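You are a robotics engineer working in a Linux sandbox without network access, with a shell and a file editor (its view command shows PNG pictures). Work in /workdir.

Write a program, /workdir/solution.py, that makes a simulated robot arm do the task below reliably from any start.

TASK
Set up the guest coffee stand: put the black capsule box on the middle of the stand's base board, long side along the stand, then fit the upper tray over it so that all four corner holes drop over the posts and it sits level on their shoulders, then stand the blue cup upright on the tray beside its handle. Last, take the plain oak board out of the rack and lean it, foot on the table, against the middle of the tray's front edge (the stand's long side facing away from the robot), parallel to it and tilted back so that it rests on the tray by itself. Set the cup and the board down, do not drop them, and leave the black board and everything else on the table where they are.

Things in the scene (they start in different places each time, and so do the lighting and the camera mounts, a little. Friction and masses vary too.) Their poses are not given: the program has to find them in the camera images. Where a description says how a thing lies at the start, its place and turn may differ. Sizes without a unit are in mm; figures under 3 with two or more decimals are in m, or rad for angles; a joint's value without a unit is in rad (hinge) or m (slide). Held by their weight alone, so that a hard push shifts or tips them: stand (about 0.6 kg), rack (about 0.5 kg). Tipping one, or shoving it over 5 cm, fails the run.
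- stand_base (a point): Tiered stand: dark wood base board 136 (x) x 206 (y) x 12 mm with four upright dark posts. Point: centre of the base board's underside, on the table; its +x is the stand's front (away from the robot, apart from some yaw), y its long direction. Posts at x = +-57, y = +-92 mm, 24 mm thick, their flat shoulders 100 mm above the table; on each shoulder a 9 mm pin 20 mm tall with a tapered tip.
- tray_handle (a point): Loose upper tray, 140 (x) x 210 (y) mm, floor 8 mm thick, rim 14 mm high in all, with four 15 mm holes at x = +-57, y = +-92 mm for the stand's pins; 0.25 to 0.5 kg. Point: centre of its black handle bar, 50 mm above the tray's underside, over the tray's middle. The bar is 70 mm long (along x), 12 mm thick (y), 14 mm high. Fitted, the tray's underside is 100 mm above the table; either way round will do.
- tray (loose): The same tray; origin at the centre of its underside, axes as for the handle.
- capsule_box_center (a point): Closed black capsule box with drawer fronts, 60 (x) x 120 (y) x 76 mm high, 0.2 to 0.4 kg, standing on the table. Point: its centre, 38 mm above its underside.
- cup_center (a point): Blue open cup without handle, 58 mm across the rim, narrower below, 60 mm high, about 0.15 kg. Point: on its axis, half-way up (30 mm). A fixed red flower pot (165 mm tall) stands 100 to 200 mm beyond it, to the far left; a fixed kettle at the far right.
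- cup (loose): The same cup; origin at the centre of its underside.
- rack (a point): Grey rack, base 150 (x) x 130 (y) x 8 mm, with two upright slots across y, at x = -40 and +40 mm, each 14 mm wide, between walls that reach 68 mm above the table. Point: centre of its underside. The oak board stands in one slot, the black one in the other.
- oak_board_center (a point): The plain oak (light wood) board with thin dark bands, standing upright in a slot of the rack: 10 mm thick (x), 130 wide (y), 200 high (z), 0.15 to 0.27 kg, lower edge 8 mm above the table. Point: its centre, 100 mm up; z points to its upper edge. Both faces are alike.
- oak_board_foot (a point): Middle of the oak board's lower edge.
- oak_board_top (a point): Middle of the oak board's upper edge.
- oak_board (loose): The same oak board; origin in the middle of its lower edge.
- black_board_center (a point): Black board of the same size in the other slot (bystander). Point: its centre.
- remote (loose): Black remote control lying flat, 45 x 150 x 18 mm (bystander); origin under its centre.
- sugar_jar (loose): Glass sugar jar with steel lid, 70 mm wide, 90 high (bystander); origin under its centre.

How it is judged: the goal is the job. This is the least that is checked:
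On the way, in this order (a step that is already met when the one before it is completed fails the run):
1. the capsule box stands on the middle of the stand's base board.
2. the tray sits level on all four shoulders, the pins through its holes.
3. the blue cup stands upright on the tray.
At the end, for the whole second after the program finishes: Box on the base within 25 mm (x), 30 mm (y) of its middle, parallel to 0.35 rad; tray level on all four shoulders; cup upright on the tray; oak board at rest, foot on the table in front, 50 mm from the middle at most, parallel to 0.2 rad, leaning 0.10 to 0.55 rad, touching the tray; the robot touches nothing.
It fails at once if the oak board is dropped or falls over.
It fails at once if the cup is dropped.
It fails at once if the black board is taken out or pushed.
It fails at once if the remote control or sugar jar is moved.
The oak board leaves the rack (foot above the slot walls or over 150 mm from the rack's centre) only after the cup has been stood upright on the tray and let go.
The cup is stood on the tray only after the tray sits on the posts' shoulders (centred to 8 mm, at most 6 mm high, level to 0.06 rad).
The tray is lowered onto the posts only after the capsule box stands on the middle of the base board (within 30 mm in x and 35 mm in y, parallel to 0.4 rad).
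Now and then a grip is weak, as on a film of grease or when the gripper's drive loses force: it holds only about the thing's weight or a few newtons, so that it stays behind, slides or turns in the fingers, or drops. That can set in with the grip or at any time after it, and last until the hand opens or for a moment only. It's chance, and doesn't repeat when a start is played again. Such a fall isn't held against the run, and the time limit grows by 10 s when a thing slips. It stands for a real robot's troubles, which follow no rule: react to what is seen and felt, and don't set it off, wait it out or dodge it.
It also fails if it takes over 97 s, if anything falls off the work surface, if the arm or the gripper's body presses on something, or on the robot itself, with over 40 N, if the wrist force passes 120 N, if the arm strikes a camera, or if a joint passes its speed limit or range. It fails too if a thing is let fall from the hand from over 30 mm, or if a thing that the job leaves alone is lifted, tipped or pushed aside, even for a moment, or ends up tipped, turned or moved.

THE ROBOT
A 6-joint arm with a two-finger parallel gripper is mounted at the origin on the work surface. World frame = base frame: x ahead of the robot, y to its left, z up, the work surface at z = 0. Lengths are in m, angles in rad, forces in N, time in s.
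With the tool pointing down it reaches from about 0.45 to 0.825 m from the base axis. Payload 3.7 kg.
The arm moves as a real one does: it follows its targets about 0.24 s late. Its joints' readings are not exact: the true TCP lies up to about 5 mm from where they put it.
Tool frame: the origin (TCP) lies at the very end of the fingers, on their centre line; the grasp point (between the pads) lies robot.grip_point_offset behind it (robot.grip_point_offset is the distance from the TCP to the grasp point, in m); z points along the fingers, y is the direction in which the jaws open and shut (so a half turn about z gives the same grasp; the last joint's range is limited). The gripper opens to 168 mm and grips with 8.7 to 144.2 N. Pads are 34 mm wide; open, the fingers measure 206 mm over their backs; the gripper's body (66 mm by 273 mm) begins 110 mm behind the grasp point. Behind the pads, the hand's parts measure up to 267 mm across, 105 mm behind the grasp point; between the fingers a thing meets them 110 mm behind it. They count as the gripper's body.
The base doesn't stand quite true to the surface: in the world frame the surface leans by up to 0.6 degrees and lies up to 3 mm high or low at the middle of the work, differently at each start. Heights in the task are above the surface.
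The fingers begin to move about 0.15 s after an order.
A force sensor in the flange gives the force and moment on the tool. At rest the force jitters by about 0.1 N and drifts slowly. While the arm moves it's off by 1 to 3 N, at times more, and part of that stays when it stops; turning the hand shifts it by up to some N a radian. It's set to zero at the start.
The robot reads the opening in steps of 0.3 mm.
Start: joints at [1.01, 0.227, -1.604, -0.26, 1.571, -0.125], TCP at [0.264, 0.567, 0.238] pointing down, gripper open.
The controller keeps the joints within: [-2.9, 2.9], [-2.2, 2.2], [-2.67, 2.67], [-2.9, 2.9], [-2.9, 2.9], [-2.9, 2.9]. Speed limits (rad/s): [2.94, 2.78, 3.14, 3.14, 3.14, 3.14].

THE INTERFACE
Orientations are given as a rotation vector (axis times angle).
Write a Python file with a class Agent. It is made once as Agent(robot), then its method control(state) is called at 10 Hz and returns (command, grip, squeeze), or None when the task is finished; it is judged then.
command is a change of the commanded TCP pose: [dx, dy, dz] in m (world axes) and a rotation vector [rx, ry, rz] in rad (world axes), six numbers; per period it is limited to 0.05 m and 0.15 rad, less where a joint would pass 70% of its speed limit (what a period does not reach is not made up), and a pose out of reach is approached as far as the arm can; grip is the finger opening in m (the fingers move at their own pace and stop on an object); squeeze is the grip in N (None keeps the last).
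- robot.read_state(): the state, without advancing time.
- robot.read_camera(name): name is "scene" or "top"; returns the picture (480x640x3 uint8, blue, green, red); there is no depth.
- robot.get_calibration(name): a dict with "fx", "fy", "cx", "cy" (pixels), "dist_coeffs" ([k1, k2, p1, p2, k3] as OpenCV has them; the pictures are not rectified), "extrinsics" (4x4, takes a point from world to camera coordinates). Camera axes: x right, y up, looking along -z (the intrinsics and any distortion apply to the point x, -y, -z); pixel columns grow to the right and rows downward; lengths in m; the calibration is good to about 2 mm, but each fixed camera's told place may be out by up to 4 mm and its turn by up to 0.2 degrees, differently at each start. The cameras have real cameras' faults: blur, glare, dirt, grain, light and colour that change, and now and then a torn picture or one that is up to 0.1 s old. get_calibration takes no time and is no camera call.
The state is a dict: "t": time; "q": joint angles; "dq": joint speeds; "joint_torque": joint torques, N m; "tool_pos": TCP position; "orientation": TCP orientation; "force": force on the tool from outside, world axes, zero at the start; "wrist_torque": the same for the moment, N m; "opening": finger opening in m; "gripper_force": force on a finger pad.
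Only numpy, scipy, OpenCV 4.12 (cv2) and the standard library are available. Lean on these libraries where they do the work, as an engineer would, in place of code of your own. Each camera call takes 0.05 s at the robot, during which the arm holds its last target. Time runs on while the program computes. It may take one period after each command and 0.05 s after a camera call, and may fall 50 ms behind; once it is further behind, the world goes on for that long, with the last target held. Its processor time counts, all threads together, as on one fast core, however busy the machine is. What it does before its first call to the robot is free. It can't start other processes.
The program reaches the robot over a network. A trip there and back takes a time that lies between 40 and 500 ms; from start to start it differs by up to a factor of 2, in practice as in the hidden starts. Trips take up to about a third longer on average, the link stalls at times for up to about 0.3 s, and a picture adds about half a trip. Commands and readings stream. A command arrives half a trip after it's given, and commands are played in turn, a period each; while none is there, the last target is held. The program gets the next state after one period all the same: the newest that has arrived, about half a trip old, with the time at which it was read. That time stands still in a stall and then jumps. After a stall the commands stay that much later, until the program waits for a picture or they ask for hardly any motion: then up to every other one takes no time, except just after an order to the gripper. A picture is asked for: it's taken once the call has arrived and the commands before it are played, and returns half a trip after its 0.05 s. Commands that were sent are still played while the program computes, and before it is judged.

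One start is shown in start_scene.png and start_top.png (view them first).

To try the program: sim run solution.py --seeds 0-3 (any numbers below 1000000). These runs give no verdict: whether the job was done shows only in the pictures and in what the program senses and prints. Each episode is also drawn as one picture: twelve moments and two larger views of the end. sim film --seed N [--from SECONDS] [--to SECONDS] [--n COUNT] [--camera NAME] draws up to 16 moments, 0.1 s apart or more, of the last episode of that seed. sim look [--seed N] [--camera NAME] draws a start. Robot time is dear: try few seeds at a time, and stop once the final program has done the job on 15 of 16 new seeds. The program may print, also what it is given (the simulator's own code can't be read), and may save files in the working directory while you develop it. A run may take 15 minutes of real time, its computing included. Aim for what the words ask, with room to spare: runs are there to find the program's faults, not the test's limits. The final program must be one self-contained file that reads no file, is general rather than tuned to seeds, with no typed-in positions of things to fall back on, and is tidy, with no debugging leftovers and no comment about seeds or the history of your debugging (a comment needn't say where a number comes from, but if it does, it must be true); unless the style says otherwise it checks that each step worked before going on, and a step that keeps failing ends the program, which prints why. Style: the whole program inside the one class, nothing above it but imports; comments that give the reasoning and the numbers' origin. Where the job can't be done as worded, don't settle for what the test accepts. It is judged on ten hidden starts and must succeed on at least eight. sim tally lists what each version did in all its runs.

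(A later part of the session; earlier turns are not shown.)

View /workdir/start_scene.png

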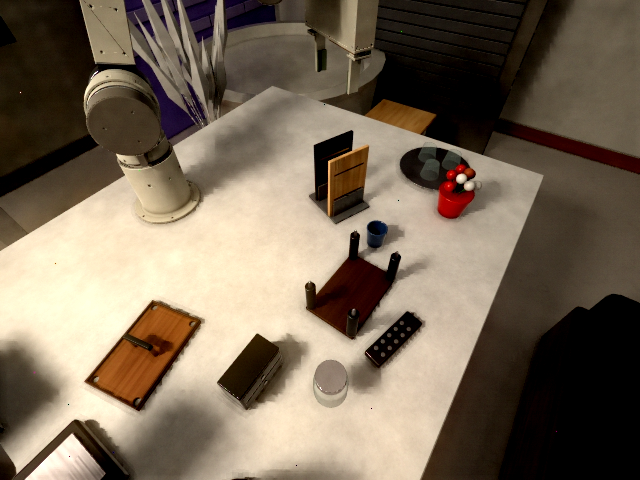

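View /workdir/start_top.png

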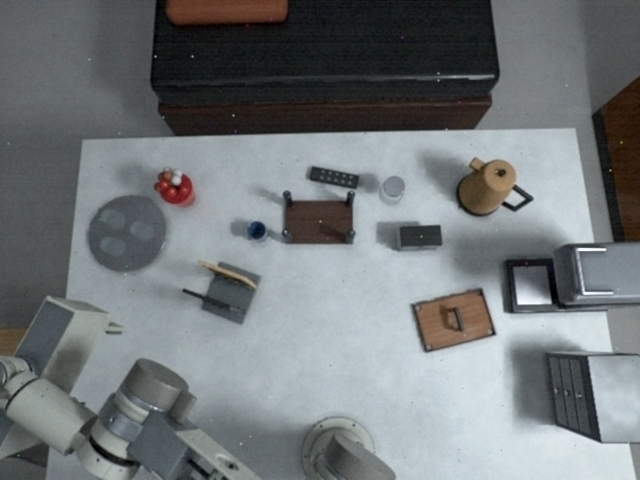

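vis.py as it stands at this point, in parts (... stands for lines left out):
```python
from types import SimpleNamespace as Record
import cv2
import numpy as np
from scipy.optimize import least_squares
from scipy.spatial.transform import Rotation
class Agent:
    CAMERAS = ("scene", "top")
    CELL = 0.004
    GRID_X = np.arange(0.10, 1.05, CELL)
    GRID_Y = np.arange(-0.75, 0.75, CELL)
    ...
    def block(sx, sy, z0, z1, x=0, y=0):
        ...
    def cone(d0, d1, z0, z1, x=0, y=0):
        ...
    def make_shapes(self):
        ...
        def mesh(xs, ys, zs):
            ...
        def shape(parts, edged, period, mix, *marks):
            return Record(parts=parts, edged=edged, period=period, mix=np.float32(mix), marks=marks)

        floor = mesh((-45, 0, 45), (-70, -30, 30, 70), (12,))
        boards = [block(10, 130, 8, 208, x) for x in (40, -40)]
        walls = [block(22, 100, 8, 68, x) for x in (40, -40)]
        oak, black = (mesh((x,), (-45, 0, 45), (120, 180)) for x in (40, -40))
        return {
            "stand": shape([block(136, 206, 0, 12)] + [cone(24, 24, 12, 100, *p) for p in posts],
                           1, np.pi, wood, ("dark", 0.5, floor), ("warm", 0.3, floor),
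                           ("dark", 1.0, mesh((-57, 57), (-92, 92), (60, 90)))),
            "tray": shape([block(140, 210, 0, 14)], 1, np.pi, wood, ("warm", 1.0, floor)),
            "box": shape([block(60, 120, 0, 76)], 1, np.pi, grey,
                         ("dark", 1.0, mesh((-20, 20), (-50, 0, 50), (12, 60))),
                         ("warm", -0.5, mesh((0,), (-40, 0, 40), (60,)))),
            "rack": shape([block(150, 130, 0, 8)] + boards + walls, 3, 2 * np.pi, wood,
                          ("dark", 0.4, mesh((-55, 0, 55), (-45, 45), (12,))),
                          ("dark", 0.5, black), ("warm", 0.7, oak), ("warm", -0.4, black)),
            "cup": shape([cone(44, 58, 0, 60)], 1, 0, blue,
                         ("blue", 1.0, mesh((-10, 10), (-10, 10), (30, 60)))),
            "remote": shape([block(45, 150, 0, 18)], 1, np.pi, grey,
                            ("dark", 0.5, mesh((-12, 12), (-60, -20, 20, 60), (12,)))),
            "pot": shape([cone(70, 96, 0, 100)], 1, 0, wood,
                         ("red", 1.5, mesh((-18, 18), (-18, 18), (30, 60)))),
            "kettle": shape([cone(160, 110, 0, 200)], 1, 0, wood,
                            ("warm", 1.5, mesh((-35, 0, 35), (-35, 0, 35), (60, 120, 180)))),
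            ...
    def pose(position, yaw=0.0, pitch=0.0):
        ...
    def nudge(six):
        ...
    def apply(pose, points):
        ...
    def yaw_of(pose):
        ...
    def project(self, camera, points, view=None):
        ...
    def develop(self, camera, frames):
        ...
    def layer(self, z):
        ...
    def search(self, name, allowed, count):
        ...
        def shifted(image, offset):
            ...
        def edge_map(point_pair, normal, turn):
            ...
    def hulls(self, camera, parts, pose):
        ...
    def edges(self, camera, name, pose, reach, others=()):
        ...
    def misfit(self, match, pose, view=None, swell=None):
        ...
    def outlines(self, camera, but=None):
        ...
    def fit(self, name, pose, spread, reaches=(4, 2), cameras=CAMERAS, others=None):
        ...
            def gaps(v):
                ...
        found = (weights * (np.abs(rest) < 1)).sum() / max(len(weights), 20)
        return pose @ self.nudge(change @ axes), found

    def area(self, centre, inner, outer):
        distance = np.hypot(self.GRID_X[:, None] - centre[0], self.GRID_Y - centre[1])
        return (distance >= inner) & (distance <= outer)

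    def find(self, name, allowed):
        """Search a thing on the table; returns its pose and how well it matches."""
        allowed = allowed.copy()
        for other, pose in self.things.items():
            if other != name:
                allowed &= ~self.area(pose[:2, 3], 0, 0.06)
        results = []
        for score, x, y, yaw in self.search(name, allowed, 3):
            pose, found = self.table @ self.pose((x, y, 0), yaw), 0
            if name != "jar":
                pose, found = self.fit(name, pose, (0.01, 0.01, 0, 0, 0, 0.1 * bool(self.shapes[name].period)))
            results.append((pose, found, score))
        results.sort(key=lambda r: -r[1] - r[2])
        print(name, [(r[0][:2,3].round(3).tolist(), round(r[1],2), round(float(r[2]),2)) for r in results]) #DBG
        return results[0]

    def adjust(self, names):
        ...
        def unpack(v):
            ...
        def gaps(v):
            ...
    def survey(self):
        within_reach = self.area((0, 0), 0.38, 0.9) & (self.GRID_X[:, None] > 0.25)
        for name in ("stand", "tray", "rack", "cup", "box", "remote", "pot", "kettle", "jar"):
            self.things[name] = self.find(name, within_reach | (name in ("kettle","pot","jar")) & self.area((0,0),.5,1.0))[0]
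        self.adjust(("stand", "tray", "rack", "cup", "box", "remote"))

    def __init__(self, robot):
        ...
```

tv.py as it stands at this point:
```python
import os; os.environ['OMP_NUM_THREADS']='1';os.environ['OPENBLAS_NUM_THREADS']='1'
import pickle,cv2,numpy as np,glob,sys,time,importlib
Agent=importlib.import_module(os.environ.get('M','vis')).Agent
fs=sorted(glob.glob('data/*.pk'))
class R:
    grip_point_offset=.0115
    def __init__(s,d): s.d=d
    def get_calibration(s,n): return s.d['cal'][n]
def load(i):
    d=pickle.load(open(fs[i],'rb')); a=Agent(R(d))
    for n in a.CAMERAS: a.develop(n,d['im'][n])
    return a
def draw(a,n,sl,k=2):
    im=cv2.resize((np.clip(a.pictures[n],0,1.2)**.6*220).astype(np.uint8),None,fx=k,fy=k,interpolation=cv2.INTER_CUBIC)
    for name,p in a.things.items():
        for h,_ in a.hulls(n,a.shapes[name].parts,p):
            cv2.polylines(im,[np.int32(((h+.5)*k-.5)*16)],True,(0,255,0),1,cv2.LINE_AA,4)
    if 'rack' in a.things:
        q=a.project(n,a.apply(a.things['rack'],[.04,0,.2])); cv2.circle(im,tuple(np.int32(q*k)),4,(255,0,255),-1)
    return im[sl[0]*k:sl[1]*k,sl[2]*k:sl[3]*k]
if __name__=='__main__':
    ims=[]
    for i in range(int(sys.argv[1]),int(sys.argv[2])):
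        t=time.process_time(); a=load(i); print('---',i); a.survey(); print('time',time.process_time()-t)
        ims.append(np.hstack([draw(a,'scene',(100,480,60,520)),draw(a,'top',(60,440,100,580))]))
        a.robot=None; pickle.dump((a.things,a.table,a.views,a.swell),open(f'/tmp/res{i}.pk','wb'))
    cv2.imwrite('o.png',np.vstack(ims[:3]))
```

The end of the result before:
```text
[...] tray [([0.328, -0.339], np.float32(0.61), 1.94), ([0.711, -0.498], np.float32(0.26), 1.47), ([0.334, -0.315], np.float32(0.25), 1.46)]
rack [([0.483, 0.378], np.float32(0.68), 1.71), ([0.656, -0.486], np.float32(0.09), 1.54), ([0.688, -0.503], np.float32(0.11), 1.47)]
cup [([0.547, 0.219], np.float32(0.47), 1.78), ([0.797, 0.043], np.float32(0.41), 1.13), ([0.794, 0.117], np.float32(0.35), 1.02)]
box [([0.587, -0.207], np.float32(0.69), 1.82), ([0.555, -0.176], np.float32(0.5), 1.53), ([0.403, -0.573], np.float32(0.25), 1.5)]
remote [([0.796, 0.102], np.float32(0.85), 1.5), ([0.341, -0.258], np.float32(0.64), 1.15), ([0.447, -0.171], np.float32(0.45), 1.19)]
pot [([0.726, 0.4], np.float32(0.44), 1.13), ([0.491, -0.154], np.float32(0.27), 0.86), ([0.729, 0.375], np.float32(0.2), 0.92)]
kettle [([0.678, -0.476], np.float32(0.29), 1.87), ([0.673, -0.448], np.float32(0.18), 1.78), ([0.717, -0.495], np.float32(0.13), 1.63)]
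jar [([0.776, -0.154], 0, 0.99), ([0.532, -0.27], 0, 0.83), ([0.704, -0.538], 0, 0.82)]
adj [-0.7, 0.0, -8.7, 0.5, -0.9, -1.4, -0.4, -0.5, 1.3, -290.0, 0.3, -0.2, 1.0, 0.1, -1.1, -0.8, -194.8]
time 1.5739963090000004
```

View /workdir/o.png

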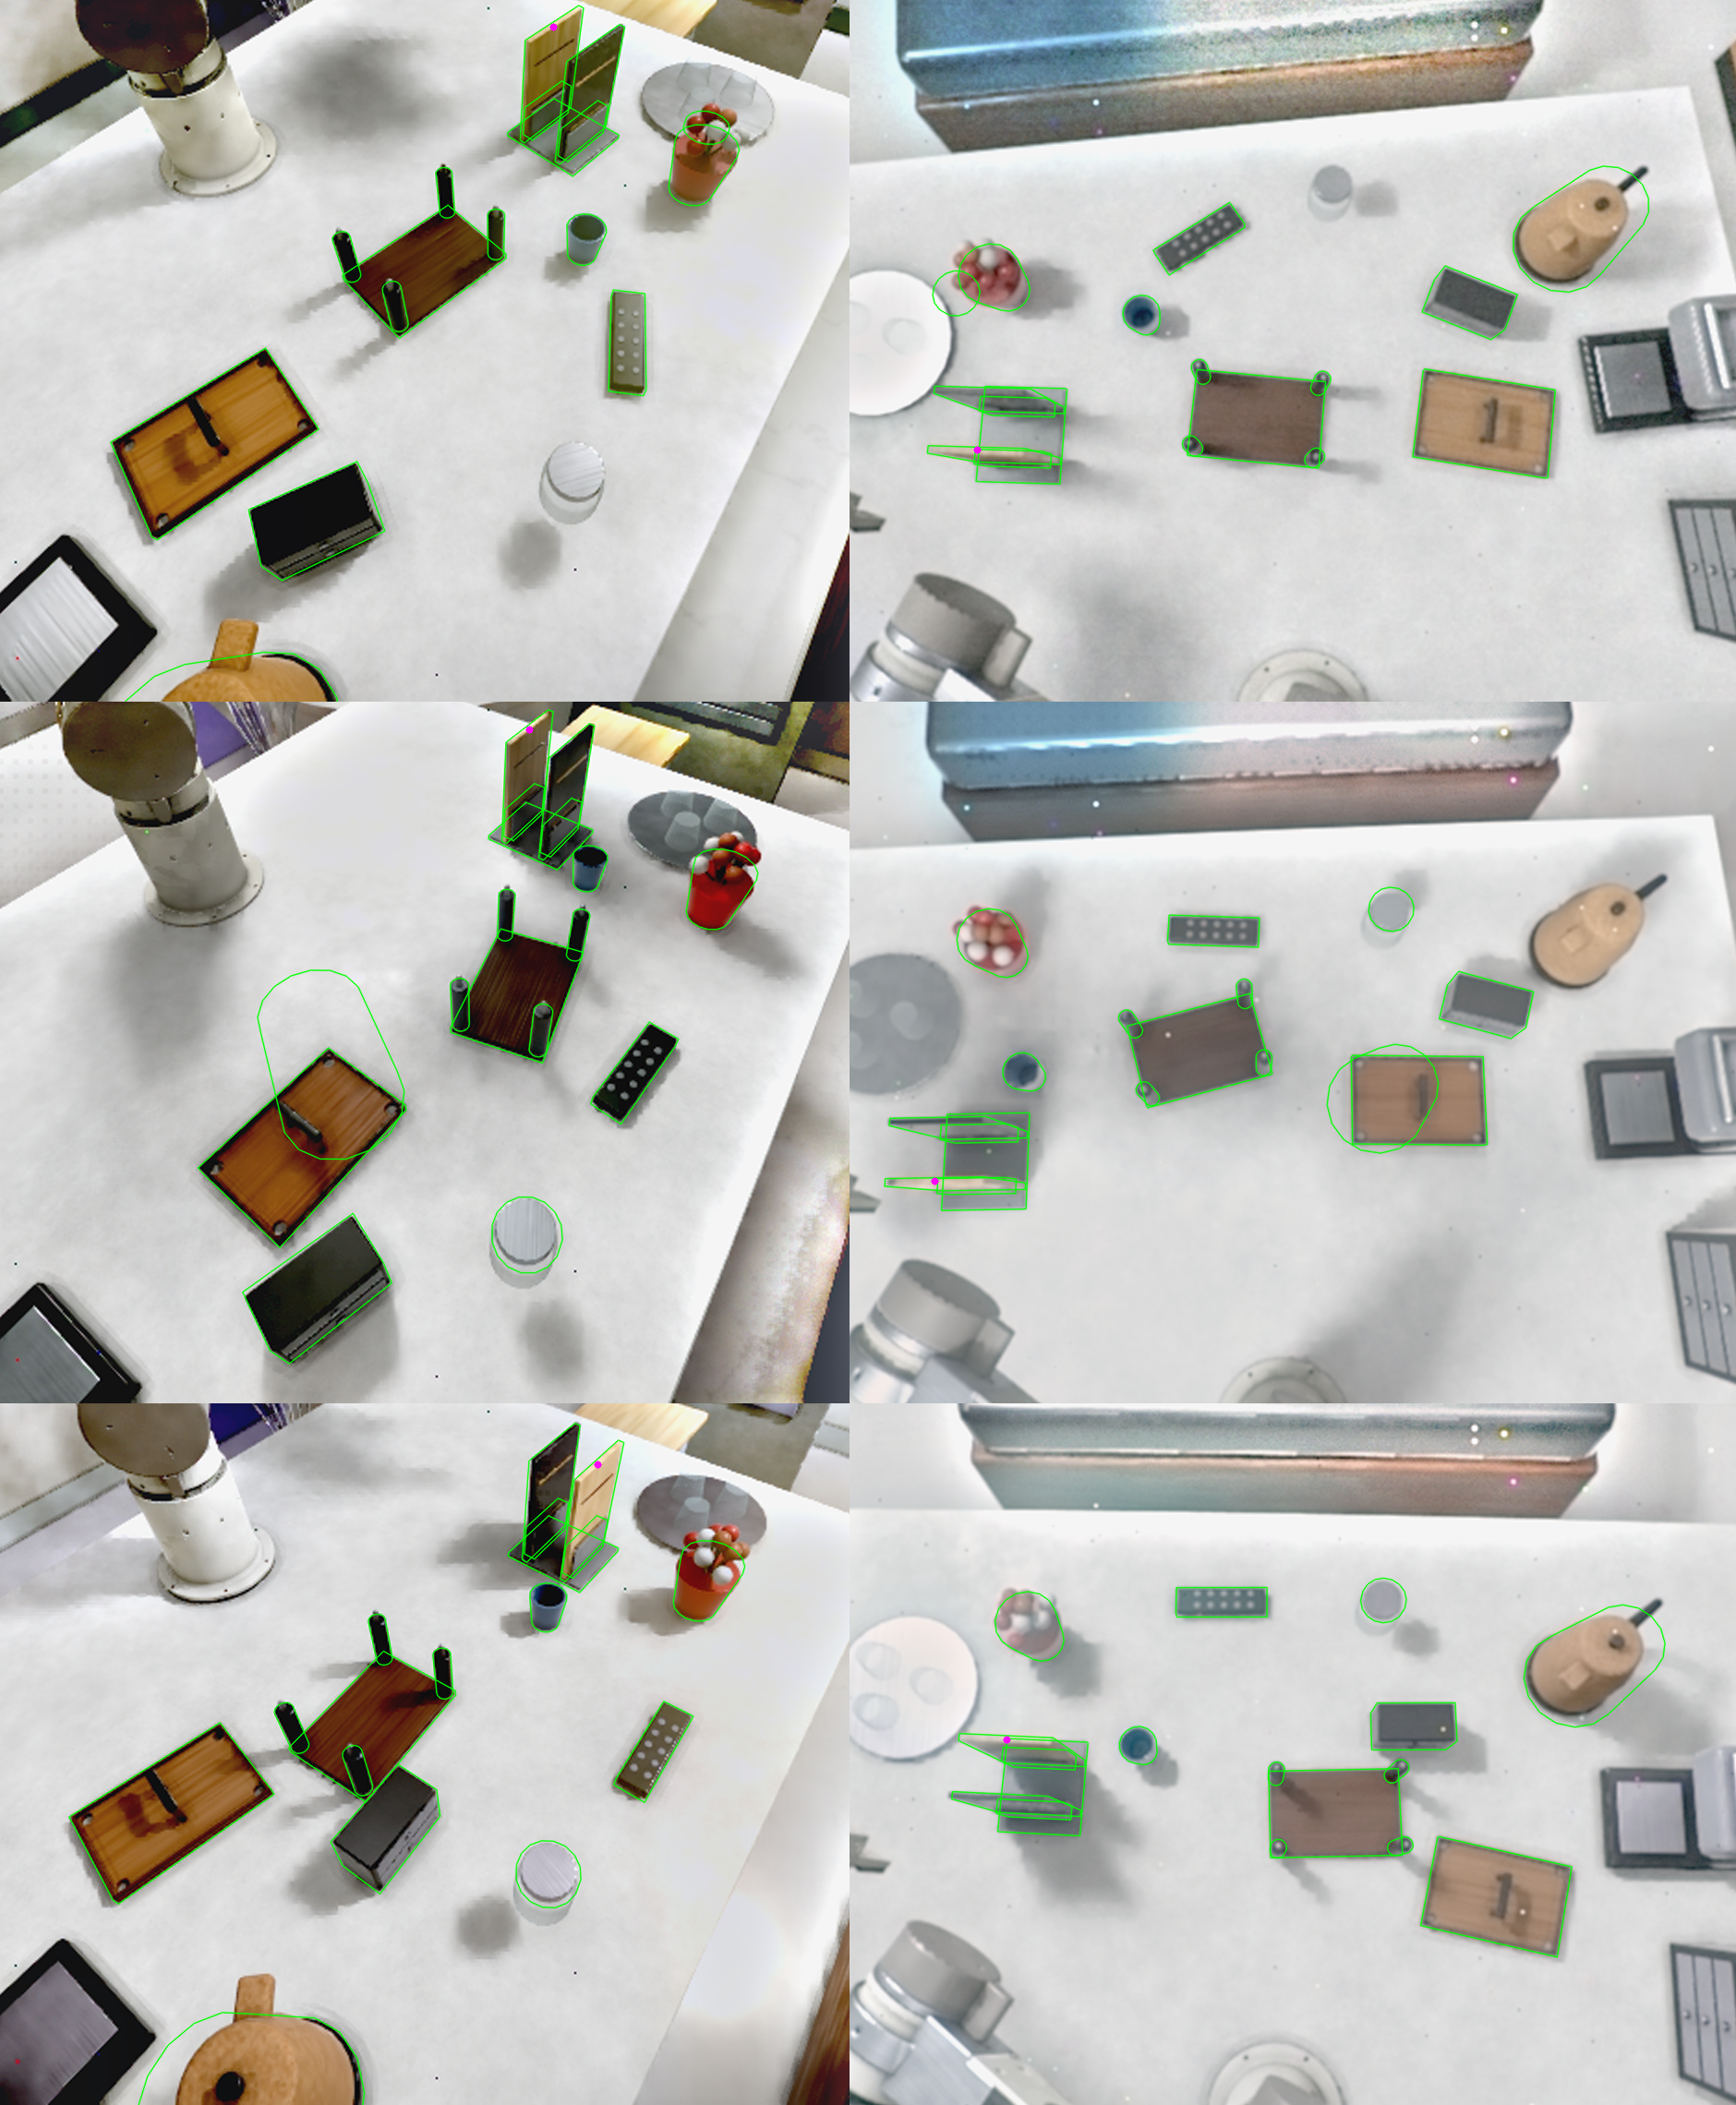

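```bash
cd /workdir; python3 - <<'E'
s=open('vis.py').read()
s=s.replace('''            if other != name:
                allowed &= ~self.area(pose[:2, 3], 0, 0.06)
''','''            if other != name:
                allowed &= ~self.area(pose[:2, 3], 0, self.radius(name) + self.radius(other) - 0.01)
''')
s=s.replace('''    def find(self''','''    def radius(self, name):
        """Half the narrowest width of a thing's footprint."""
        return np.ptp(self.shapes[name].parts[0].points[:, :2], axis=0).min() / 2

    def find(self''')
s=s.replace('cone(160, 110, 0, 200)','cone(150, 100, 0, 160)').replace("(60, 120, 180)","(40, 90, 140)")
a=s.index('        for name in ("stand", "tray", "rack", "cup", "box", "remote", "pot"'); b=s.index('    def __init__')
s=s[:a]+'''        for name in ("stand", "tray", "rack"):
            self.things[name] = self.find(name, within_reach)[0]
        self.adjust(("stand", "tray", "rack"))
        for name in ("kettle", "pot", "cup", "box", "remote", "jar"):
            self.things[name] = self.find(name, within_reach | (name in ("kettle","pot")) & self.area((0,0),.5,1.0))[0]
        self.adjust(("stand", "tray", "rack", "cup", "box", "remote"))

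'''+s[b:]
open('vis.py','w').write(s)
E
for r in "0 6" "6 12" "12 18" "18 24"; do python3 tv.py $r > "/tmp/o_${r// /_}.txt" & done; wait; cat /tmp/o_0_6.txt /tmp/o_6_12.txt /tmp/o_12_18.txt /tmp/o_18_24.txt | sed 's/np.float32//g' > /tmp/all.txt; for n in stand tray rack kettle pot cup box remote jar; do grep ^$n /tmp/all.txt; done
cat > dims.py <<'E'
from tv import *
import itertools
As=[]
for i in range(0,24,2):
    a=load(i); a.things,a.table,a.views,a.swell=pickle.load(open(f'/tmp/res{i}.pk','rb')); As.append(a)
def ev(name,part):
    f=[]
    for a in As:
        a.shapes[name].parts[0]=part
        f.append(a.fit(name,a.things[name],(.01,.01,0,0,0,0),others={'scene':[],'top':[]})[1])
    return np.mean(f)
for name,g in(('cup',((38,42,46,50),(58,),(0,),(60,))),('kettle',((130,140,150),(80,90,100,110),(0,),(150,165,180))),('pot',((60,70,80),(80,90,100),(0,),(80,90,100)))):
    r=sorted([(round(float(ev(name,Agent.cone(*d))),3),d) for d in itertools.product(*g)])[::-1]; print(name,r[:4])
E
python3 dims.py
```

```text
stand [([0.457, 0.022], (0.72), 2.75), ([0.412, -0.334], (0.48), 2.24), ([0.725, -0.527], (0.17), 1.91)]
stand [([0.574, 0.115], (0.73), 2.61), ([0.477, -0.235], (0.32), 2.1), ([0.579, 0.092], (0.32), 1.83)]
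stand [([0.45, -0.088], (0.76), 2.65), ([0.329, -0.339], (0.52), 2.14), ([0.708, -0.497], (0.16), 2.0)]
stand [([0.613, -0.069], (0.69), 2.68), ([0.338, -0.295], (0.28), 2.15), ([0.652, -0.391], (0.16), 1.94)]
stand [([0.52, 0.023], (0.67), 2.54), ([0.381, -0.318], (0.29), 1.82), ([0.711, -0.504], (0.2), 1.89)]
stand [([0.652, -0.021], (0.86), 2.52), ([0.329, -0.372], (0.35), 2.12), ([0.678, -0.553], (0.16), 2.15)]
stand [([0.508, -0.002], (0.9), 2.58), ([0.341, -0.31], (0.42), 2.09), ([0.722, -0.482], (0.2), 1.87)]
stand [([0.463, 0.128], (0.71), 2.32), ([0.705, -0.544], (0.19), 1.76), ([0.487, 0.125], (0.18), 1.69)]
stand [([0.513, -0.094], (0.86), 2.7), ([0.722, -0.489], (0.16), 2.03), ([0.556, 0.319], (0.16), 1.94)]
stand [([0.458, -0.059], (0.82), 2.46), ([0.414, -0.336], (0.32), 1.85), ([0.456, -0.607], (0.12), 1.79)]
stand [([0.639, -0.017], (0.71), 2.71), ([0.342, -0.269], (0.46), 1.98), ([0.635, 0.007], (0.28), 1.93)]
stand [([0.645, 0.142], (0.86), 2.48), ([0.667, 0.136], (0.24), 1.9), ([0.617, 0.145], (0.13), 1.87)]
stand [([0.517, 0.008], (0.78), 2.69), ([0.331, -0.286], (0.38), 2.19), ([0.355, -0.289], (0.15), 1.83)]
stand [([0.485, 0.076], (0.93), 2.64), ([0.434, -0.306], (0.37), 2.15), ([0.487, 0.1], (0.34), 1.83)]
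stand [([0.515, 0.049], (0.58), 2.61), ([0.348, -0.255], (0.31), 2.06), ([0.503, 0.049], (0.33), 1.83)]
stand [([0.44, 0.037], (0.73), 2.62), ([0.453, -0.276], (0.34), 1.93), ([0.463, 0.032], (0.19), 1.81)]
stand [([0.551, 0.099], (0.73), 2.66), ([0.365, -0.26], (0.34), 2.02), ([0.766, -0.449], (0.16), 1.85)]
stand [([0.655, -0.018], (0.91), 2.68), ([0.342, -0.351], (0.36), 2.12), ([0.684, -0.018], (0.14), 1.81)]
stand [([0.467, 0.029], (0.67), 2.72), ([0.309, -0.298], (0.44), 1.86), ([0.704, -0.49], (0.21), 1.95)]
stand [([0.47, 0.001], (0.63), 2.73), ([0.471, 0.021], (0.35), 1.86), ([0.486, -0.004], (0.24), 1.88)]
stand [([0.549, 0.049], (0.77), 2.62), ([0.4, -0.282], (0.42), 2.13), ([0.524, 0.056], (0.15), 1.84)]
stand [([0.57, 0.033], (0.8), 2.7), ([0.313, -0.365], (0.42), 2.14), ([0.677, -0.532], (0.21), 2.01)]
stand [([0.531, 0.044], (0.78), 2.65), ([0.384, -0.293], (0.28), 2.11), ([0.403, -0.297], (0.13), 1.84)]
stand [([0.513, 0.12], (0.73), 2.59), ([0.392, -0.286], (0.37), 2.06), ([0.465, -0.606], (0.2), 1.78)]
tray [([0.412, -0.335], (0.77), 2.0), ([0.418, -0.314], (0.43), 1.51), ([0.721, -0.532], (0.25), 1.55)]
tray [([0.48, -0.237], (0.59), 1.86), ([0.482, -0.209], (0.32), 1.38), ([0.497, -0.235], (0.17), 1.34)]
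tray [([0.328, -0.339], (0.61), 1.94), ([0.711, -0.498], (0.26), 1.47), ([0.334, -0.315], (0.25), 1.46)]
tray [([0.339, -0.292], (0.65), 1.98), ([0.342, -0.314], (0.26), 1.46), ([0.335, -0.262], (0.25), 1.41)]
tray [([0.38, -0.317], (0.34), 1.57), ([0.717, -0.492], (0.15), 1.37), ([0.695, -0.463], (0.18), 1.21)]
tray [([0.332, -0.37], (0.84), 1.81), ([0.337, -0.389], (0.46), 1.32), ([0.691, -0.558], (0.29), 1.46)]
tray [([0.339, -0.308], (0.91), 1.94), ([0.342, -0.33], (0.49), 1.45), ([0.335, -0.275], (0.44), 1.36)]
tray [([0.348, -0.27], (0.73), 1.52), ([0.708, -0.524], (0.23), 1.2), ([0.372, -0.275], (0.3), 1.13)]
tray [([0.341, -0.301], (0.85), 1.67), ([0.725, -0.491], (0.2), 1.49), ([0.708, -0.488], (0.12), 1.28)]
tray [([0.414, -0.333], (0.68), 1.65), ([0.419, -0.359], (0.48), 1.28), ([0.408, -0.303], (0.47), 1.16)]
tray [([0.341, -0.271], (0.74), 1.77), ([0.374, -0.273], (0.32), 1.23), ([0.731, -0.477], (0.17), 1.35)]
tray [([0.419, -0.293], (0.83), 1.81), ([0.418, -0.266], (0.49), 1.28), ([0.421, -0.324], (0.47), 1.26)]
tray [([0.334, -0.284], (0.76), 1.95), ([0.332, -0.306], (0.49), 1.45), ([0.336, -0.258], (0.47), 1.41)]
tray [([0.437, -0.308], (0.71), 1.94), ([0.431, -0.331], (0.33), 1.34), ([0.439, -0.284], (0.26), 1.38)]
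tray [([0.353, -0.252], (0.45), 1.79), ([0.345, -0.224], (0.24), 1.32), ([0.361, -0.286], (0.23), 1.31)]
tray [([0.454, -0.277], (0.56), 1.76), ([0.452, -0.299], (0.35), 1.21), ([0.453, -0.246], (0.23), 1.24)]
tray [([0.363, -0.262], (0.63), 1.84), ([0.367, -0.238], (0.46), 1.45), ([0.767, -0.45], (0.19), 1.42)]
tray [([0.342, -0.352], (0.89), 1.97), ([0.339, -0.333], (0.6), 1.42), ([0.736, -0.518], (0.22), 1.38)]
tray [([0.311, -0.293], (0.62), 1.75), ([0.311, -0.266], (0.38), 1.29), ([0.705, -0.495], (0.22), 1.35)]
tray [([0.387, -0.329], (0.56), 1.64), ([0.392, -0.353], (0.34), 1.29), ([0.699, -0.51], (0.2), 1.28)]
tray [([0.398, -0.281], (0.89), 1.96), ([0.403, -0.304], (0.53), 1.44), ([0.392, -0.253], (0.53), 1.42)]
tray [([0.311, -0.365], (0.73), 1.95), ([0.305, -0.385], (0.37), 1.4), ([0.32, -0.336], (0.33), 1.41)]
tray [([0.387, -0.294], (0.6), 1.84), ([0.383, -0.312], (0.44), 1.4), ([0.727, -0.495], (0.24), 1.39)]
tray [([0.39, -0.286], (0.63), 1.86), ([0.396, -0.259], (0.32), 1.4), ([0.387, -0.31], (0.27), 1.42)]
rack [([0.471, 0.395], (0.59), 1.93), ([0.469, 0.377], (0.32), 1.8), ([0.474, 0.423], (0.23), 1.58)]
rack [([0.409, 0.458], (0.54), 1.8), ([0.409, 0.458], (0.53), 1.5), ([0.409, 0.433], (0.19), 1.58)]
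rack [([0.483, 0.378], (0.68), 1.71), ([0.656, -0.486], (0.09), 1.54), ([0.688, -0.503], (0.11), 1.47)]
rack [([0.434, 0.461], (0.49), 1.8), ([0.437, 0.453], (0.46), 1.61), ([0.69, -0.459], (0.09), 1.48)]
rack [([0.503, 0.39], (0.61), 1.7), ([0.508, 0.361], (0.21), 1.51), ([0.698, -0.478], (0.16), 1.45)]
rack [([0.656, -0.528], (0.05), 1.75), ([0.695, -0.506], (0.09), 1.59), ([0.624, -0.524], (0.06), 1.61)]
rack [([0.487, 0.3], (0.65), 1.88), ([0.483, 0.278], (0.35), 1.54), ([0.629, -0.407], (0.1), 1.53)]
rack [([0.394, 0.344], (0.5), 1.68), ([0.399, 0.336], (0.45), 1.46), ([0.658, -0.511], (0.07), 1.46)]
rack [([0.527, 0.315], (0.53), 2.06), ([0.527, 0.323], (0.57), 1.8), ([0.534, 0.283], (0.14), 1.65)]
rack [([0.407, 0.369], (0.69), 1.86), ([0.406, 0.37], (0.61), 1.39), ([0.412, 0.353], (0.29), 1.43)]
rack [([0.425, 0.414], (0.53), 1.97), ([0.431, 0.403], (0.31), 1.59), ([0.687, -0.468], (0.05), 1.59)]
rack [([0.439, 0.423], (0.77), 1.82), ([0.441, 0.414], (0.32), 1.46), ([0.685, 0.419], (0.11), 1.44)]
rack [([0.5, 0.38], (0.78), 1.98), ([0.499, 0.384], (0.69), 1.6), ([0.497, 0.347], (0.35), 1.52)]
rack [([0.471, 0.392], (0.72), 1.81), ([0.475, 0.38], (0.27), 1.6), ([0.474, 0.333], (0.07), 1.37)]
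rack [([0.452, 0.391], (0.58), 1.78), ([0.458, 0.37], (0.35), 1.53), ([0.447, 0.412], (0.3), 1.34)]
rack [([0.396, 0.249], (0.9), 2.08), ([0.391, 0.271], (0.28), 1.65), ([0.398, 0.229], (0.27), 1.65)]
rack [([0.407, 0.468], (0.72), 1.99), ([0.4, 0.486], (0.46), 1.61), ([0.41, 0.458], (0.46), 1.61)]
rack [([0.49, 0.287], (0.68), 2.0), ([0.489, 0.291], (0.6), 1.58), ([0.491, 0.272], (0.31), 1.57)]
rack [([0.339, 0.385], (0.6), 2.08), ([0.345, 0.374], (0.48), 1.69), ([0.339, 0.396], (0.27), 1.62)]
rack [([0.478, 0.262], (0.49), 1.81), ([0.486, 0.282], (0.24), 1.53), ([0.645, -0.493], (0.08), 1.49)]
rack [([0.378, 0.318], (0.73), 1.89), ([0.377, 0.324], (0.69), 1.49), ([0.384, 0.302], (0.3), 1.59)]
rack [([0.413, 0.336], (0.58), 1.65), ([0.651, -0.515], (0.13), 1.55), ([0.671, -0.518], (0.13), 1.52)]
rack [([0.477, 0.279], (0.36), 1.67), ([0.712, -0.437], (0.07), 1.57), ([0.717, -0.41], (0.09), 1.54)]
rack [([0.517, 0.425], (0.56), 1.91), ([0.512, 0.405], (0.27), 1.67), ([0.71, -0.499], (0.11), 1.5)]
kettle [([0.695, -0.508], (0.59), 2.24), ([0.683, -0.483], (0.12), 1.85), ([0.719, -0.509], (0.08), 1.65)]
kettle [([0.725, -0.516], np.float64(0.74), 1.46), ([0.736, 0.404], (0.1), 1.38), ([0.712, -0.493], np.float64(0.19), 1.27)]
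kettle [([0.685, -0.473], (0.4), 2.25), ([0.709, -0.492], (0.16), 1.73), ([0.672, -0.444], (0.1), 1.74)]
kettle [([0.706, -0.453], (0.43), 2.06), ([0.701, -0.43], (0.13), 1.63), ([0.73, -0.47], (0.18), 1.57)]
kettle [([0.701, -0.469], (0.52), 2.08), ([0.686, -0.439], (0.1), 1.76), ([0.716, -0.484], (0.16), 1.64)]
kettle [([0.736, 0.421], (0.06), 1.58), ([0.716, 0.392], (0.12), 1.36), ([0.73, 0.436], (0.07), 1.38)]
kettle [([0.68, -0.445], (0.43), 1.98), ([0.674, -0.416], (0.12), 1.65), ([0.708, -0.464], (0.12), 1.62)]
kettle [([0.685, -0.502], (0.5), 1.7), ([0.733, 0.421], (0.13), 1.41), ([0.698, -0.472], (0.07), 1.39)]
kettle [([0.699, -0.463], (0.52), 2.19), ([0.674, -0.456], (0.09), 1.73), ([0.716, -0.434], (0.1), 1.68)]
kettle [([0.749, -0.489], (0.68), 1.87), ([0.746, -0.462], (0.09), 1.66), ([0.773, -0.486], np.float64(0.04), 1.47)]
kettle [([0.714, -0.444], (0.27), 2.12), ([0.745, -0.447], (0.13), 1.67), ([0.716, -0.417], (0.06), 1.66)]
kettle [([0.706, -0.516], np.float64(0.77), 1.49), ([0.698, -0.493], (0.13), 1.35), ([0.727, 0.394], (0.11), 1.35)]
kettle [([0.714, -0.503], np.float64(0.79), 1.9), ([0.696, -0.471], (0.12), 1.69), ([0.765, 0.407], (0.05), 1.49)]
kettle [([0.727, -0.483], (0.56), 1.93), ([0.7, -0.456], (0.11), 1.64), ([0.727, -0.456], (0.06), 1.58)]
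kettle [([0.728, -0.475], np.float64(0.66), 1.75), ([0.718, -0.45], (0.11), 1.56), ([0.747, -0.447], (0.07), 1.34)]
kettle [([0.751, -0.477], np.float64(0.64), 1.61), ([0.735, -0.439], (0.12), 1.57), ([0.731, 0.419], (0.11), 1.37)]
kettle [([0.734, -0.422], (0.48), 2.03), ([0.709, -0.395], (0.19), 1.89), ([0.699, -0.422], (0.13), 1.81)]
kettle [([0.726, -0.486], (0.55), 2.03), ([0.734, -0.457], (0.11), 1.84), ([0.753, -0.481], np.float64(0.07), 1.68)]
kettle [([0.682, -0.463], (0.33), 2.09), ([0.679, -0.437], (0.07), 1.7), ([0.708, -0.478], (0.1), 1.57)]
kettle [([0.68, -0.482], (0.4), 1.93), ([0.673, -0.46], (0.09), 1.64), ([0.7, -0.484], (0.07), 1.46)]
kettle [([0.712, -0.517], np.float64(0.63), 1.38), ([0.723, 0.45], (0.13), 1.43), ([0.727, 0.427], (0.12), 1.29)]
kettle [([0.662, -0.504], (0.52), 2.08), ([0.65, -0.481], (0.09), 1.68), ([0.631, -0.501], (0.07), 1.58)]
kettle [([0.705, -0.461], (0.35), 2.08), ([0.708, -0.431], (0.07), 1.79), ([0.733, -0.485], (0.13), 1.72)]
kettle [([0.725, -0.495], (0.64), 2.03), ([0.72, -0.468], (0.08), 1.79), ([0.694, -0.494], (0.08), 1.75)]
pot [([0.71, 0.413], (0.52), 1.36), ([0.714, 0.423], (0.35), 1.22), ([0.713, 0.456], (0.27), 0.93)]
pot [([0.748, 0.428], (0.39), 1.38), ([0.753, 0.39], (0.12), 1.2), ([0.772, 0.436], (0.17), 1.13)]
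pot [([0.726, 0.4], (0.46), 1.14), ([0.73, 0.376], (0.23), 0.9), ([0.716, 0.426], (0.18), 0.76)]
pot [([0.757, 0.415], (0.46), 1.88), ([0.765, 0.448], (0.19), 1.45), ([0.765, 0.384], (0.18), 1.4)]
pot [([0.706, 0.454], (0.48), 1.89), ([0.709, 0.485], (0.27), 1.67), ([0.715, 0.426], (0.24), 1.47)]
pot [([0.792, 0.112], (0.15), 0.78), ([0.784, 0.032], (0.15), 0.77), ([0.701, 0.552], (0.13), 0.71)]
pot [([0.72, 0.469], (0.58), 1.82), ([0.721, 0.483], (0.21), 1.3), ([0.728, 0.447], (0.18), 1.22)]
pot [([0.741, 0.444], (0.5), 1.23), ([0.761, 0.452], (0.22), 1.02), ([0.745, 0.479], (0.18), 0.93)]
pot [([0.68, 0.43], (0.4), 1.92), ([0.677, 0.449], (0.19), 1.75), ([0.706, 0.432], (0.1), 1.39)]
pot [([0.72, 0.461], (0.45), 1.52), ([0.723, 0.482], (0.23), 1.34), ([0.696, 0.481], (0.06), 0.96)]
pot [([0.703, 0.397], (0.56), 2.14), ([0.702, 0.431], (0.19), 1.75), ([0.725, 0.405], (0.18), 1.47)]
pot [([0.707, 0.408], (0.47), 1.48), ([0.718, 0.429], (0.2), 0.94), ([0.713, 0.383], (0.2), 0.9)]
pot [([0.768, 0.426], (0.3), 1.56), ([0.768, 0.401], (0.2), 1.39), ([0.771, 0.454], (0.26), 1.26)]
pot [([0.705, 0.395], (0.58), 1.42), ([0.71, 0.373], (0.27), 1.07), ([0.713, 0.415], (0.15), 1.07)]
pot [([0.735, 0.433], (0.54), 1.24), ([0.742, 0.41], (0.27), 1.11), ([0.738, 0.469], (0.26), 1.03)]
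pot [([0.707, 0.421], (0.52), 1.61), ([0.718, 0.449], (0.17), 1.14), ([0.681, 0.443], (0.15), 1.13)]
pot [([0.743, 0.428], (0.51), 1.4), ([0.752, 0.4], (0.19), 1.1), ([0.745, 0.459], (0.23), 1.06)]
pot [([0.703, 0.451], (0.37), 1.61), ([0.707, 0.471], (0.28), 1.29), ([0.719, 0.448], (0.15), 1.15)]
pot [([0.691, 0.423], (0.53), 1.82), ([0.691, 0.45], (0.2), 1.47), ([0.694, 0.392], (0.18), 1.19)]
pot [([0.691, 0.432], (0.55), 1.96), ([0.719, 0.444], (0.17), 1.48), ([0.697, 0.406], (0.21), 1.3)]
pot [([0.735, 0.45], (0.53), 1.33), ([0.74, 0.43], (0.29), 1.19), ([0.737, 0.487], (0.29), 1.07)]
pot [([0.742, 0.414], (0.46), 1.24), ([0.746, 0.389], (0.27), 1.05), ([0.747, 0.436], (0.24), 0.96)]
pot [([0.693, 0.442], (0.49), 1.33), ([0.695, 0.465], (0.29), 1.1), ([0.697, 0.418], (0.21), 1.14)]
pot [([0.704, 0.414], (0.47), 1.16), ([0.717, 0.433], (0.22), 0.96), ([0.721, 0.474], (0.07), 0.97)]
cup [([0.633, 0.186], (0.68), 1.7), ([0.779, 0.035], (0.3), 0.89), ([0.509, -0.527], (0.18), 0.86)]
cup [([0.541, 0.384], (0.63), 1.71), ([0.771, 0.031], (0.35), 0.92), ([0.78, 0.136], (0.25), 0.94)]
cup [([0.544, 0.221], (0.67), 1.78), ([0.797, 0.043], (0.46), 1.12), ([0.794, 0.117], (0.3), 1.05)]
cup [([0.618, 0.298], (0.69), 1.37), ([0.846, 0.064], (0.42), 0.95), ([0.511, -0.531], (0.24), 0.92)]
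cup [([0.486, 0.244], (0.52), 1.84), ([0.492, 0.229], (0.26), 1.09), ([0.771, 0.066], (0.37), 0.94)]
cup [([0.559, 0.187], (0.53), 1.85), ([0.564, 0.204], (0.17), 0.98), ([0.783, 0.02], (0.2), 0.9)]
cup [([0.629, 0.276], (0.71), 1.93), ([0.623, 0.299], (0.22), 0.91), ([0.501, -0.518], (0.13), 0.9)]
cup [([0.681, 0.169], (0.58), 1.52), ([0.728, 0.087], (0.25), 0.81), ([0.692, 0.15], (0.18), 0.81)]
cup [([0.656, 0.24], (0.67), 1.83), ([0.815, -0.009], (0.38), 0.94), ([0.776, 0.091], (0.32), 0.93)]
cup [([0.614, 0.272], (0.64), 1.63), ([0.419, -0.52], (0.17), 0.89), ([0.497, -0.517], (0.09), 0.91)]
cup [([0.644, 0.175], (0.66), 1.97), ([0.648, 0.148], (0.19), 0.99), ([0.637, 0.209], (0.12), 0.99)]
cup [([0.528, 0.204], (0.77), 1.74), ([0.755, 0.021], (0.21), 0.92), ([0.422, -0.52], (0.14), 0.92)]
cup [([0.621, 0.239], (0.66), 1.83), ([0.761, 0.038], (0.33), 0.9), ([0.63, 0.253], (0.12), 1.04)]
cup [([0.63, 0.302], (0.7), 1.26), ([0.811, -0.065], (0.37), 0.95), ([0.635, 0.275], (0.17), 0.96)]
cup [([0.655, 0.2], (0.68), 1.86), ([0.662, 0.187], (0.27), 1.06), ([0.501, -0.516], (0.1), 0.81)]
cup [([0.612, 0.234], (0.76), 1.91), ([0.607, 0.258], (0.16), 1.06), ([0.595, 0.235], (0.14), 1.04)]
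cup [([0.624, 0.249], (0.61), 1.9), ([0.608, 0.252], (0.19), 1.23), ([0.633, 0.274], (0.06), 0.96)]
cup [([0.63, 0.311], (0.67), 1.86), ([0.606, 0.305], (0.25), 0.99), ([0.633, 0.288], (0.12), 0.87)]
cup [([0.624, 0.178], (0.6), 1.98), ([0.616, 0.203], (0.18), 1.01), ([0.797, 0.041], (0.28), 0.89)]
cup [([0.608, 0.364], (0.6), 1.97), ([0.611, 0.341], (0.14), 0.96), ([0.612, 0.395], (0.09), 0.96)]
cup [([0.629, 0.312], (0.66), 1.82), ([0.631, 0.296], (0.2), 0.99), ([0.634, 0.342], (0.05), 0.97)]
cup [([0.585, 0.262], (0.72), 1.56), ([0.796, -0.049], (0.35), 0.82), ([0.591, 0.238], (0.13), 0.97)]
cup [([0.634, 0.263], (0.64), 1.89), ([0.657, 0.275], (0.13), 0.87), ([0.63, 0.297], (0.13), 0.84)]
cup [([0.694, 0.161], (0.6), 1.62), ([0.673, 0.161], (0.13), 1.01), ([0.7, 0.191], (0.08), 0.82)]
box [([0.6, -0.332], (0.55), 1.95), ([0.77, 0.075], (0.24), 1.48), ([0.498, -0.559], (0.12), 1.54)]
box [([0.624, -0.349], (0.7), 1.8), ([0.465, -0.54], (0.51), 1.56), ([0.782, 0.067], (0.38), 1.64)]
box [([0.586, -0.206], (0.78), 1.87), ([0.555, -0.176], (0.49), 1.53), ([0.498, -0.562], (0.23), 1.49)]
box [([0.591, -0.329], (0.69), 1.82), ([0.844, 0.115], (0.32), 1.49), ([0.514, -0.555], (0.18), 1.43)]
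box [([0.6, -0.286], (0.7), 1.85), ([0.602, -0.304], (0.4), 1.47), ([0.779, 0.093], (0.37), 1.49)]
box [([0.573, -0.317], (0.72), 1.77), ([0.486, 0.287], (0.32), 1.47), ([0.468, 0.312], (0.16), 1.44)]
box [([0.56, -0.365], (0.66), 1.81), ([0.527, -0.356], (0.32), 1.49), ([0.803, 0.111], (0.28), 1.51)]
box [([0.529, -0.18], (0.64), 1.69), ([0.748, 0.123], (0.27), 1.41), ([0.716, 0.122], (0.2), 1.42)]
box [([0.582, -0.326], (0.64), 1.83), ([0.806, 0.034], (0.35), 1.69), ([0.793, 0.068], (0.33), 1.57)]
box [([0.608, -0.183], (0.72), 1.79), ([0.818, -0.011], (0.25), 1.57), ([0.814, 0.033], (0.25), 1.45)]
box [([0.556, -0.241], (0.64), 1.9), ([0.82, 0.148], (0.35), 1.55), ([0.817, 0.122], (0.25), 1.6)]
box [([0.592, -0.328], (0.72), 1.78), ([0.789, 0.047], (0.4), 1.62), ([0.497, -0.566], (0.2), 1.49)]
box [([0.63, -0.311], (0.48), 1.9), ([0.771, 0.079], (0.43), 1.67), ([0.771, 0.108], (0.31), 1.53)]
box [([0.627, -0.302], (0.68), 1.84), ([0.819, -0.033], (0.25), 1.5), ([0.402, -0.573], (0.3), 1.44)]
box [([0.655, -0.2], (0.56), 1.73), ([0.467, -0.538], (0.38), 1.42), ([0.402, -0.567], (0.31), 1.38)]
box [([0.588, -0.156], (0.79), 1.74), ([0.826, 0.018], (0.2), 1.54), ([0.567, -0.12], (0.24), 1.47)]
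box [([0.587, -0.205], (0.8), 1.84), ([0.809, 0.093], (0.25), 1.6), ([0.817, 0.13], (0.13), 1.52)]
box [([0.608, -0.315], (0.74), 1.94), ([0.461, -0.538], (0.31), 1.45), ([0.806, 0.038], (0.18), 1.53)]
box [([0.513, -0.217], (0.73), 1.84), ([0.832, 0.067], (0.28), 1.49), ([0.467, -0.509], (0.17), 1.48)]
box [([0.652, -0.287], (0.57), 1.71), ([0.471, -0.512], (0.08), 1.47), ([0.508, -0.534], (0.06), 1.47)]
box [([0.701, -0.161], (0.56), 1.86), ([0.773, 0.052], (0.38), 1.62), ([0.465, -0.541], (0.46), 1.52)]
box [([0.649, -0.205], (0.78), 1.91), ([0.789, -0.014], (0.34), 1.52), ([0.658, -0.232], (0.18), 1.48)]
box [([0.636, -0.175], (0.71), 1.89), ([0.629, -0.152], (0.45), 1.51), ([0.777, -0.03], (0.17), 1.55)]
box [([0.529, -0.374], (0.66), 1.86), ([0.524, -0.391], (0.42), 1.61), ([0.464, -0.538], (0.53), 1.46)]
remote [([0.762, 0.086], (0.88), 1.5), ([0.446, -0.063], (0.42), 1.17), ([0.508, -0.565], (0.15), 1.25)]
remote [([0.776, 0.082], (0.96), 1.5), ([0.773, 0.043], (0.63), 1.17), ([0.454, -0.528], (0.22), 1.15)]
remote [([0.796, 0.103], (0.83), 1.5), ([0.449, -0.169], (0.4), 1.19), ([0.376, -0.589], (0.28), 1.17)]
remote [([0.834, 0.125], (0.91), 1.5), ([0.841, 0.088], (0.59), 1.22), ([0.644, 0.004], (0.55), 1.16)]
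remote [([0.765, 0.12], (0.87), 1.5), ([0.771, 0.08], (0.57), 1.17), ([0.392, -0.586], (0.31), 1.15)]
remote [([0.359, -0.447], (0.77), 1.13), ([0.313, -0.29], (0.72), 1.14), ([0.784, 0.059], (0.6), 1.18)]
remote [([0.817, 0.121], (0.77), 1.5), ([0.515, -0.082], (0.75), 1.16), ([0.804, 0.094], (0.53), 1.16)]
remote [([0.753, 0.137], (0.86), 1.45), ([0.739, 0.109], (0.53), 1.05), ([0.738, 0.178], (0.17), 1.09)]
remote [([0.794, 0.043], (0.89), 1.5), ([0.808, 0.007], (0.58), 1.2), ([0.54, -0.018], (0.54), 1.15)]
remote [([0.817, 0.013], (0.65), 1.48), ([0.457, -0.142], (0.49), 1.14), ([0.51, -0.563], (0.12), 1.14)]
remote [([0.813, 0.136], (0.94), 1.5), ([0.644, -0.097], (0.74), 1.17), ([0.81, 0.164], (0.6), 1.17)]
remote [([0.788, 0.064], (0.89), 1.5), ([0.429, -0.377], (0.7), 1.07), ([0.778, 0.041], (0.62), 1.15)]
remote [([0.763, 0.094], (0.92), 1.5), ([0.334, -0.368], (0.87), 1.14), ([0.348, -0.204], (0.85), 1.14)]
remote [([0.812, -0.008], (0.91), 1.5), ([0.485, -0.004], (0.73), 1.15), ([0.811, -0.034], (0.56), 1.23)]
remote [([0.807, 0.025], (0.67), 1.32), ([0.517, -0.03], (0.63), 1.17), ([0.454, -0.522], (0.14), 1.12)]
remote [([0.823, 0.033], (0.75), 1.5), ([0.416, -0.041], (0.69), 1.21), ([0.45, -0.524], (0.21), 1.3)]
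remote [([0.808, 0.106], (0.86), 1.49), ([0.558, 0.18], (0.5), 1.13), ([0.514, -0.57], (0.11), 1.12)]
remote [([0.808, 0.057], (0.77), 1.4), ([0.637, -0.097], (0.64), 1.16), ([0.659, 0.06], (0.48), 1.15)]
remote [([0.83, 0.085], (0.69), 1.5), ([0.476, 0.108], (0.5), 1.15), ([0.454, -0.511], (0.17), 1.18)]
remote [([0.768, 0.171], (0.85), 1.5), ([0.457, -0.079], (0.71), 1.18), ([0.774, 0.201], (0.53), 1.19)]
remote [([0.759, 0.079], (0.98), 1.5), ([0.529, -0.03], (0.72), 1.16), ([0.763, 0.054], (0.62), 1.22)]
remote [([0.774, 0.004], (0.95), 1.33), ([0.567, -0.048], (0.68), 1.13), ([0.293, -0.445], (0.62), 1.13)]
remote [([0.774, -0.014], (0.78), 1.48), ([0.376, -0.375], (0.73), 1.2), ([0.775, -0.042], (0.51), 1.25)]
remote [([0.81, 0.129], (0.83), 1.35), ([0.37, -0.37], (0.49), 1.12), ([0.455, -0.522], (0.21), 1.13)]
jar [([0.556, -0.402], 0, 0.89), ([0.804, -0.134], 0, 0.87), ([0.604, -0.422], 0, 0.87)]
jar [([0.772, -0.198], 0, 0.96), ([0.74, 0.506], 0, 0.78), ([0.488, 0.374], 0, 0.76)]
jar [([0.776, -0.154], 0, 0.98), ([0.408, -0.214], 0, 0.83), ([0.536, -0.274], 0, 0.83)]
jar [([0.4, -0.622], 0, 0.88), ([0.496, 0.39], 0, 0.83), ([0.836, 0.074], 0, 0.82)]
jar [([0.78, -0.162], 0, 0.89), ([0.72, 0.378], 0, 0.83), ([0.58, 0.33], 0, 0.79)]
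jar [([0.752, 0.026], 0, 0.89), ([0.796, -0.158], 0, 0.88), ([0.696, 0.062], 0, 0.84)]
jar [([0.76, -0.15], 0, 0.85), ([0.704, 0.546], 0, 0.79), ([0.56, 0.238], 0, 0.78)]
jar [([0.708, 0.094], 0, 0.89), ([0.396, 0.234], 0, 0.75), ([0.768, -0.158], 0, 0.74)]
jar [([0.76, -0.214], 0, 0.94), ([0.792, -0.006], 0, 0.82), ([0.504, -0.518], 0, 0.8)]
jar [([0.764, -0.134], 0, 0.93), ([0.488, -0.21], 0, 0.84), ([0.548, -0.238], 0, 0.83)]
jar [([0.356, -0.582], 0, 0.88), ([0.788, -0.126], 0, 0.88), ([0.588, -0.162], 0, 0.83)]
jar [([0.752, 0.03], 0, 0.94), ([0.792, -0.178], 0, 0.91), ([0.504, -0.514], 0, 0.84)]
jar [([0.808, -0.198], 0, 0.95), ([0.508, 0.47], 0, 0.8), ([0.508, -0.518], 0, 0.78)]
jar [([0.76, -0.198], 0, 0.95), ([0.732, 0.31], 0, 0.79), ([0.532, 0.31], 0, 0.76)]
jar [([0.736, 0.506], 0, 0.81), ([0.76, -0.194], 0, 0.8), ([0.504, 0.282], 0, 0.78)]
jar [([0.76, -0.146], 0, 0.92), ([0.384, -0.51], 0, 0.83), ([0.488, -0.53], 0, 0.81)]
jar [([0.772, -0.154], 0, 0.95), ([0.396, -0.622], 0, 0.82), ([0.668, 0.426], 0, 0.82)]
jar [([0.74, -0.206], 0, 0.97), ([0.772, 0.022], 0, 0.82), ([0.652, -0.226], 0, 0.77)]
jar [([0.76, -0.202], 0, 0.9), ([0.676, 0.498], 0, 0.81), ([0.528, 0.098], 0, 0.8)]
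jar [([0.72, -0.134], 0, 0.85), ([0.68, 0.506], 0, 0.83), ([0.516, 0.082], 0, 0.81)]
jar [([0.82, -0.214], 0, 0.96), ([0.748, 0.03], 0, 0.83), ([0.724, -0.222], 0, 0.82)]
jar [([0.792, -0.158], 0, 0.83), ([0.744, 0.33], 0, 0.81), ([0.4, -0.622], 0, 0.79)]
jar [([0.6, -0.086], 0, 0.9), ([0.792, -0.174], 0, 0.84), ([0.492, -0.53], 0, 0.83)]
jar [([0.76, -0.154], 0, 0.93), ([0.604, 0.398], 0, 0.82), ([0.636, 0.386], 0, 0.82)]
cup [(0.671, (46, 58, 0, 60)), (0.661, (42, 58, 0, 60)), (0.638, (38, 58, 0, 60)), (0.593, (50, 58, 0, 60))]
kettle [(0.633, (140, 100, 0, 165)), (0.614, (140, 110, 0, 150)), (0.57, (140, 90, 0, 180)), (0.544, (140, 110, 0, 165))]
pot [(0.592, (70, 100, 0, 80)), (0.563, (60, 100, 0, 80)), (0.545, (70, 100, 0, 90)), (0.507, (60, 100, 0, 90))]
```

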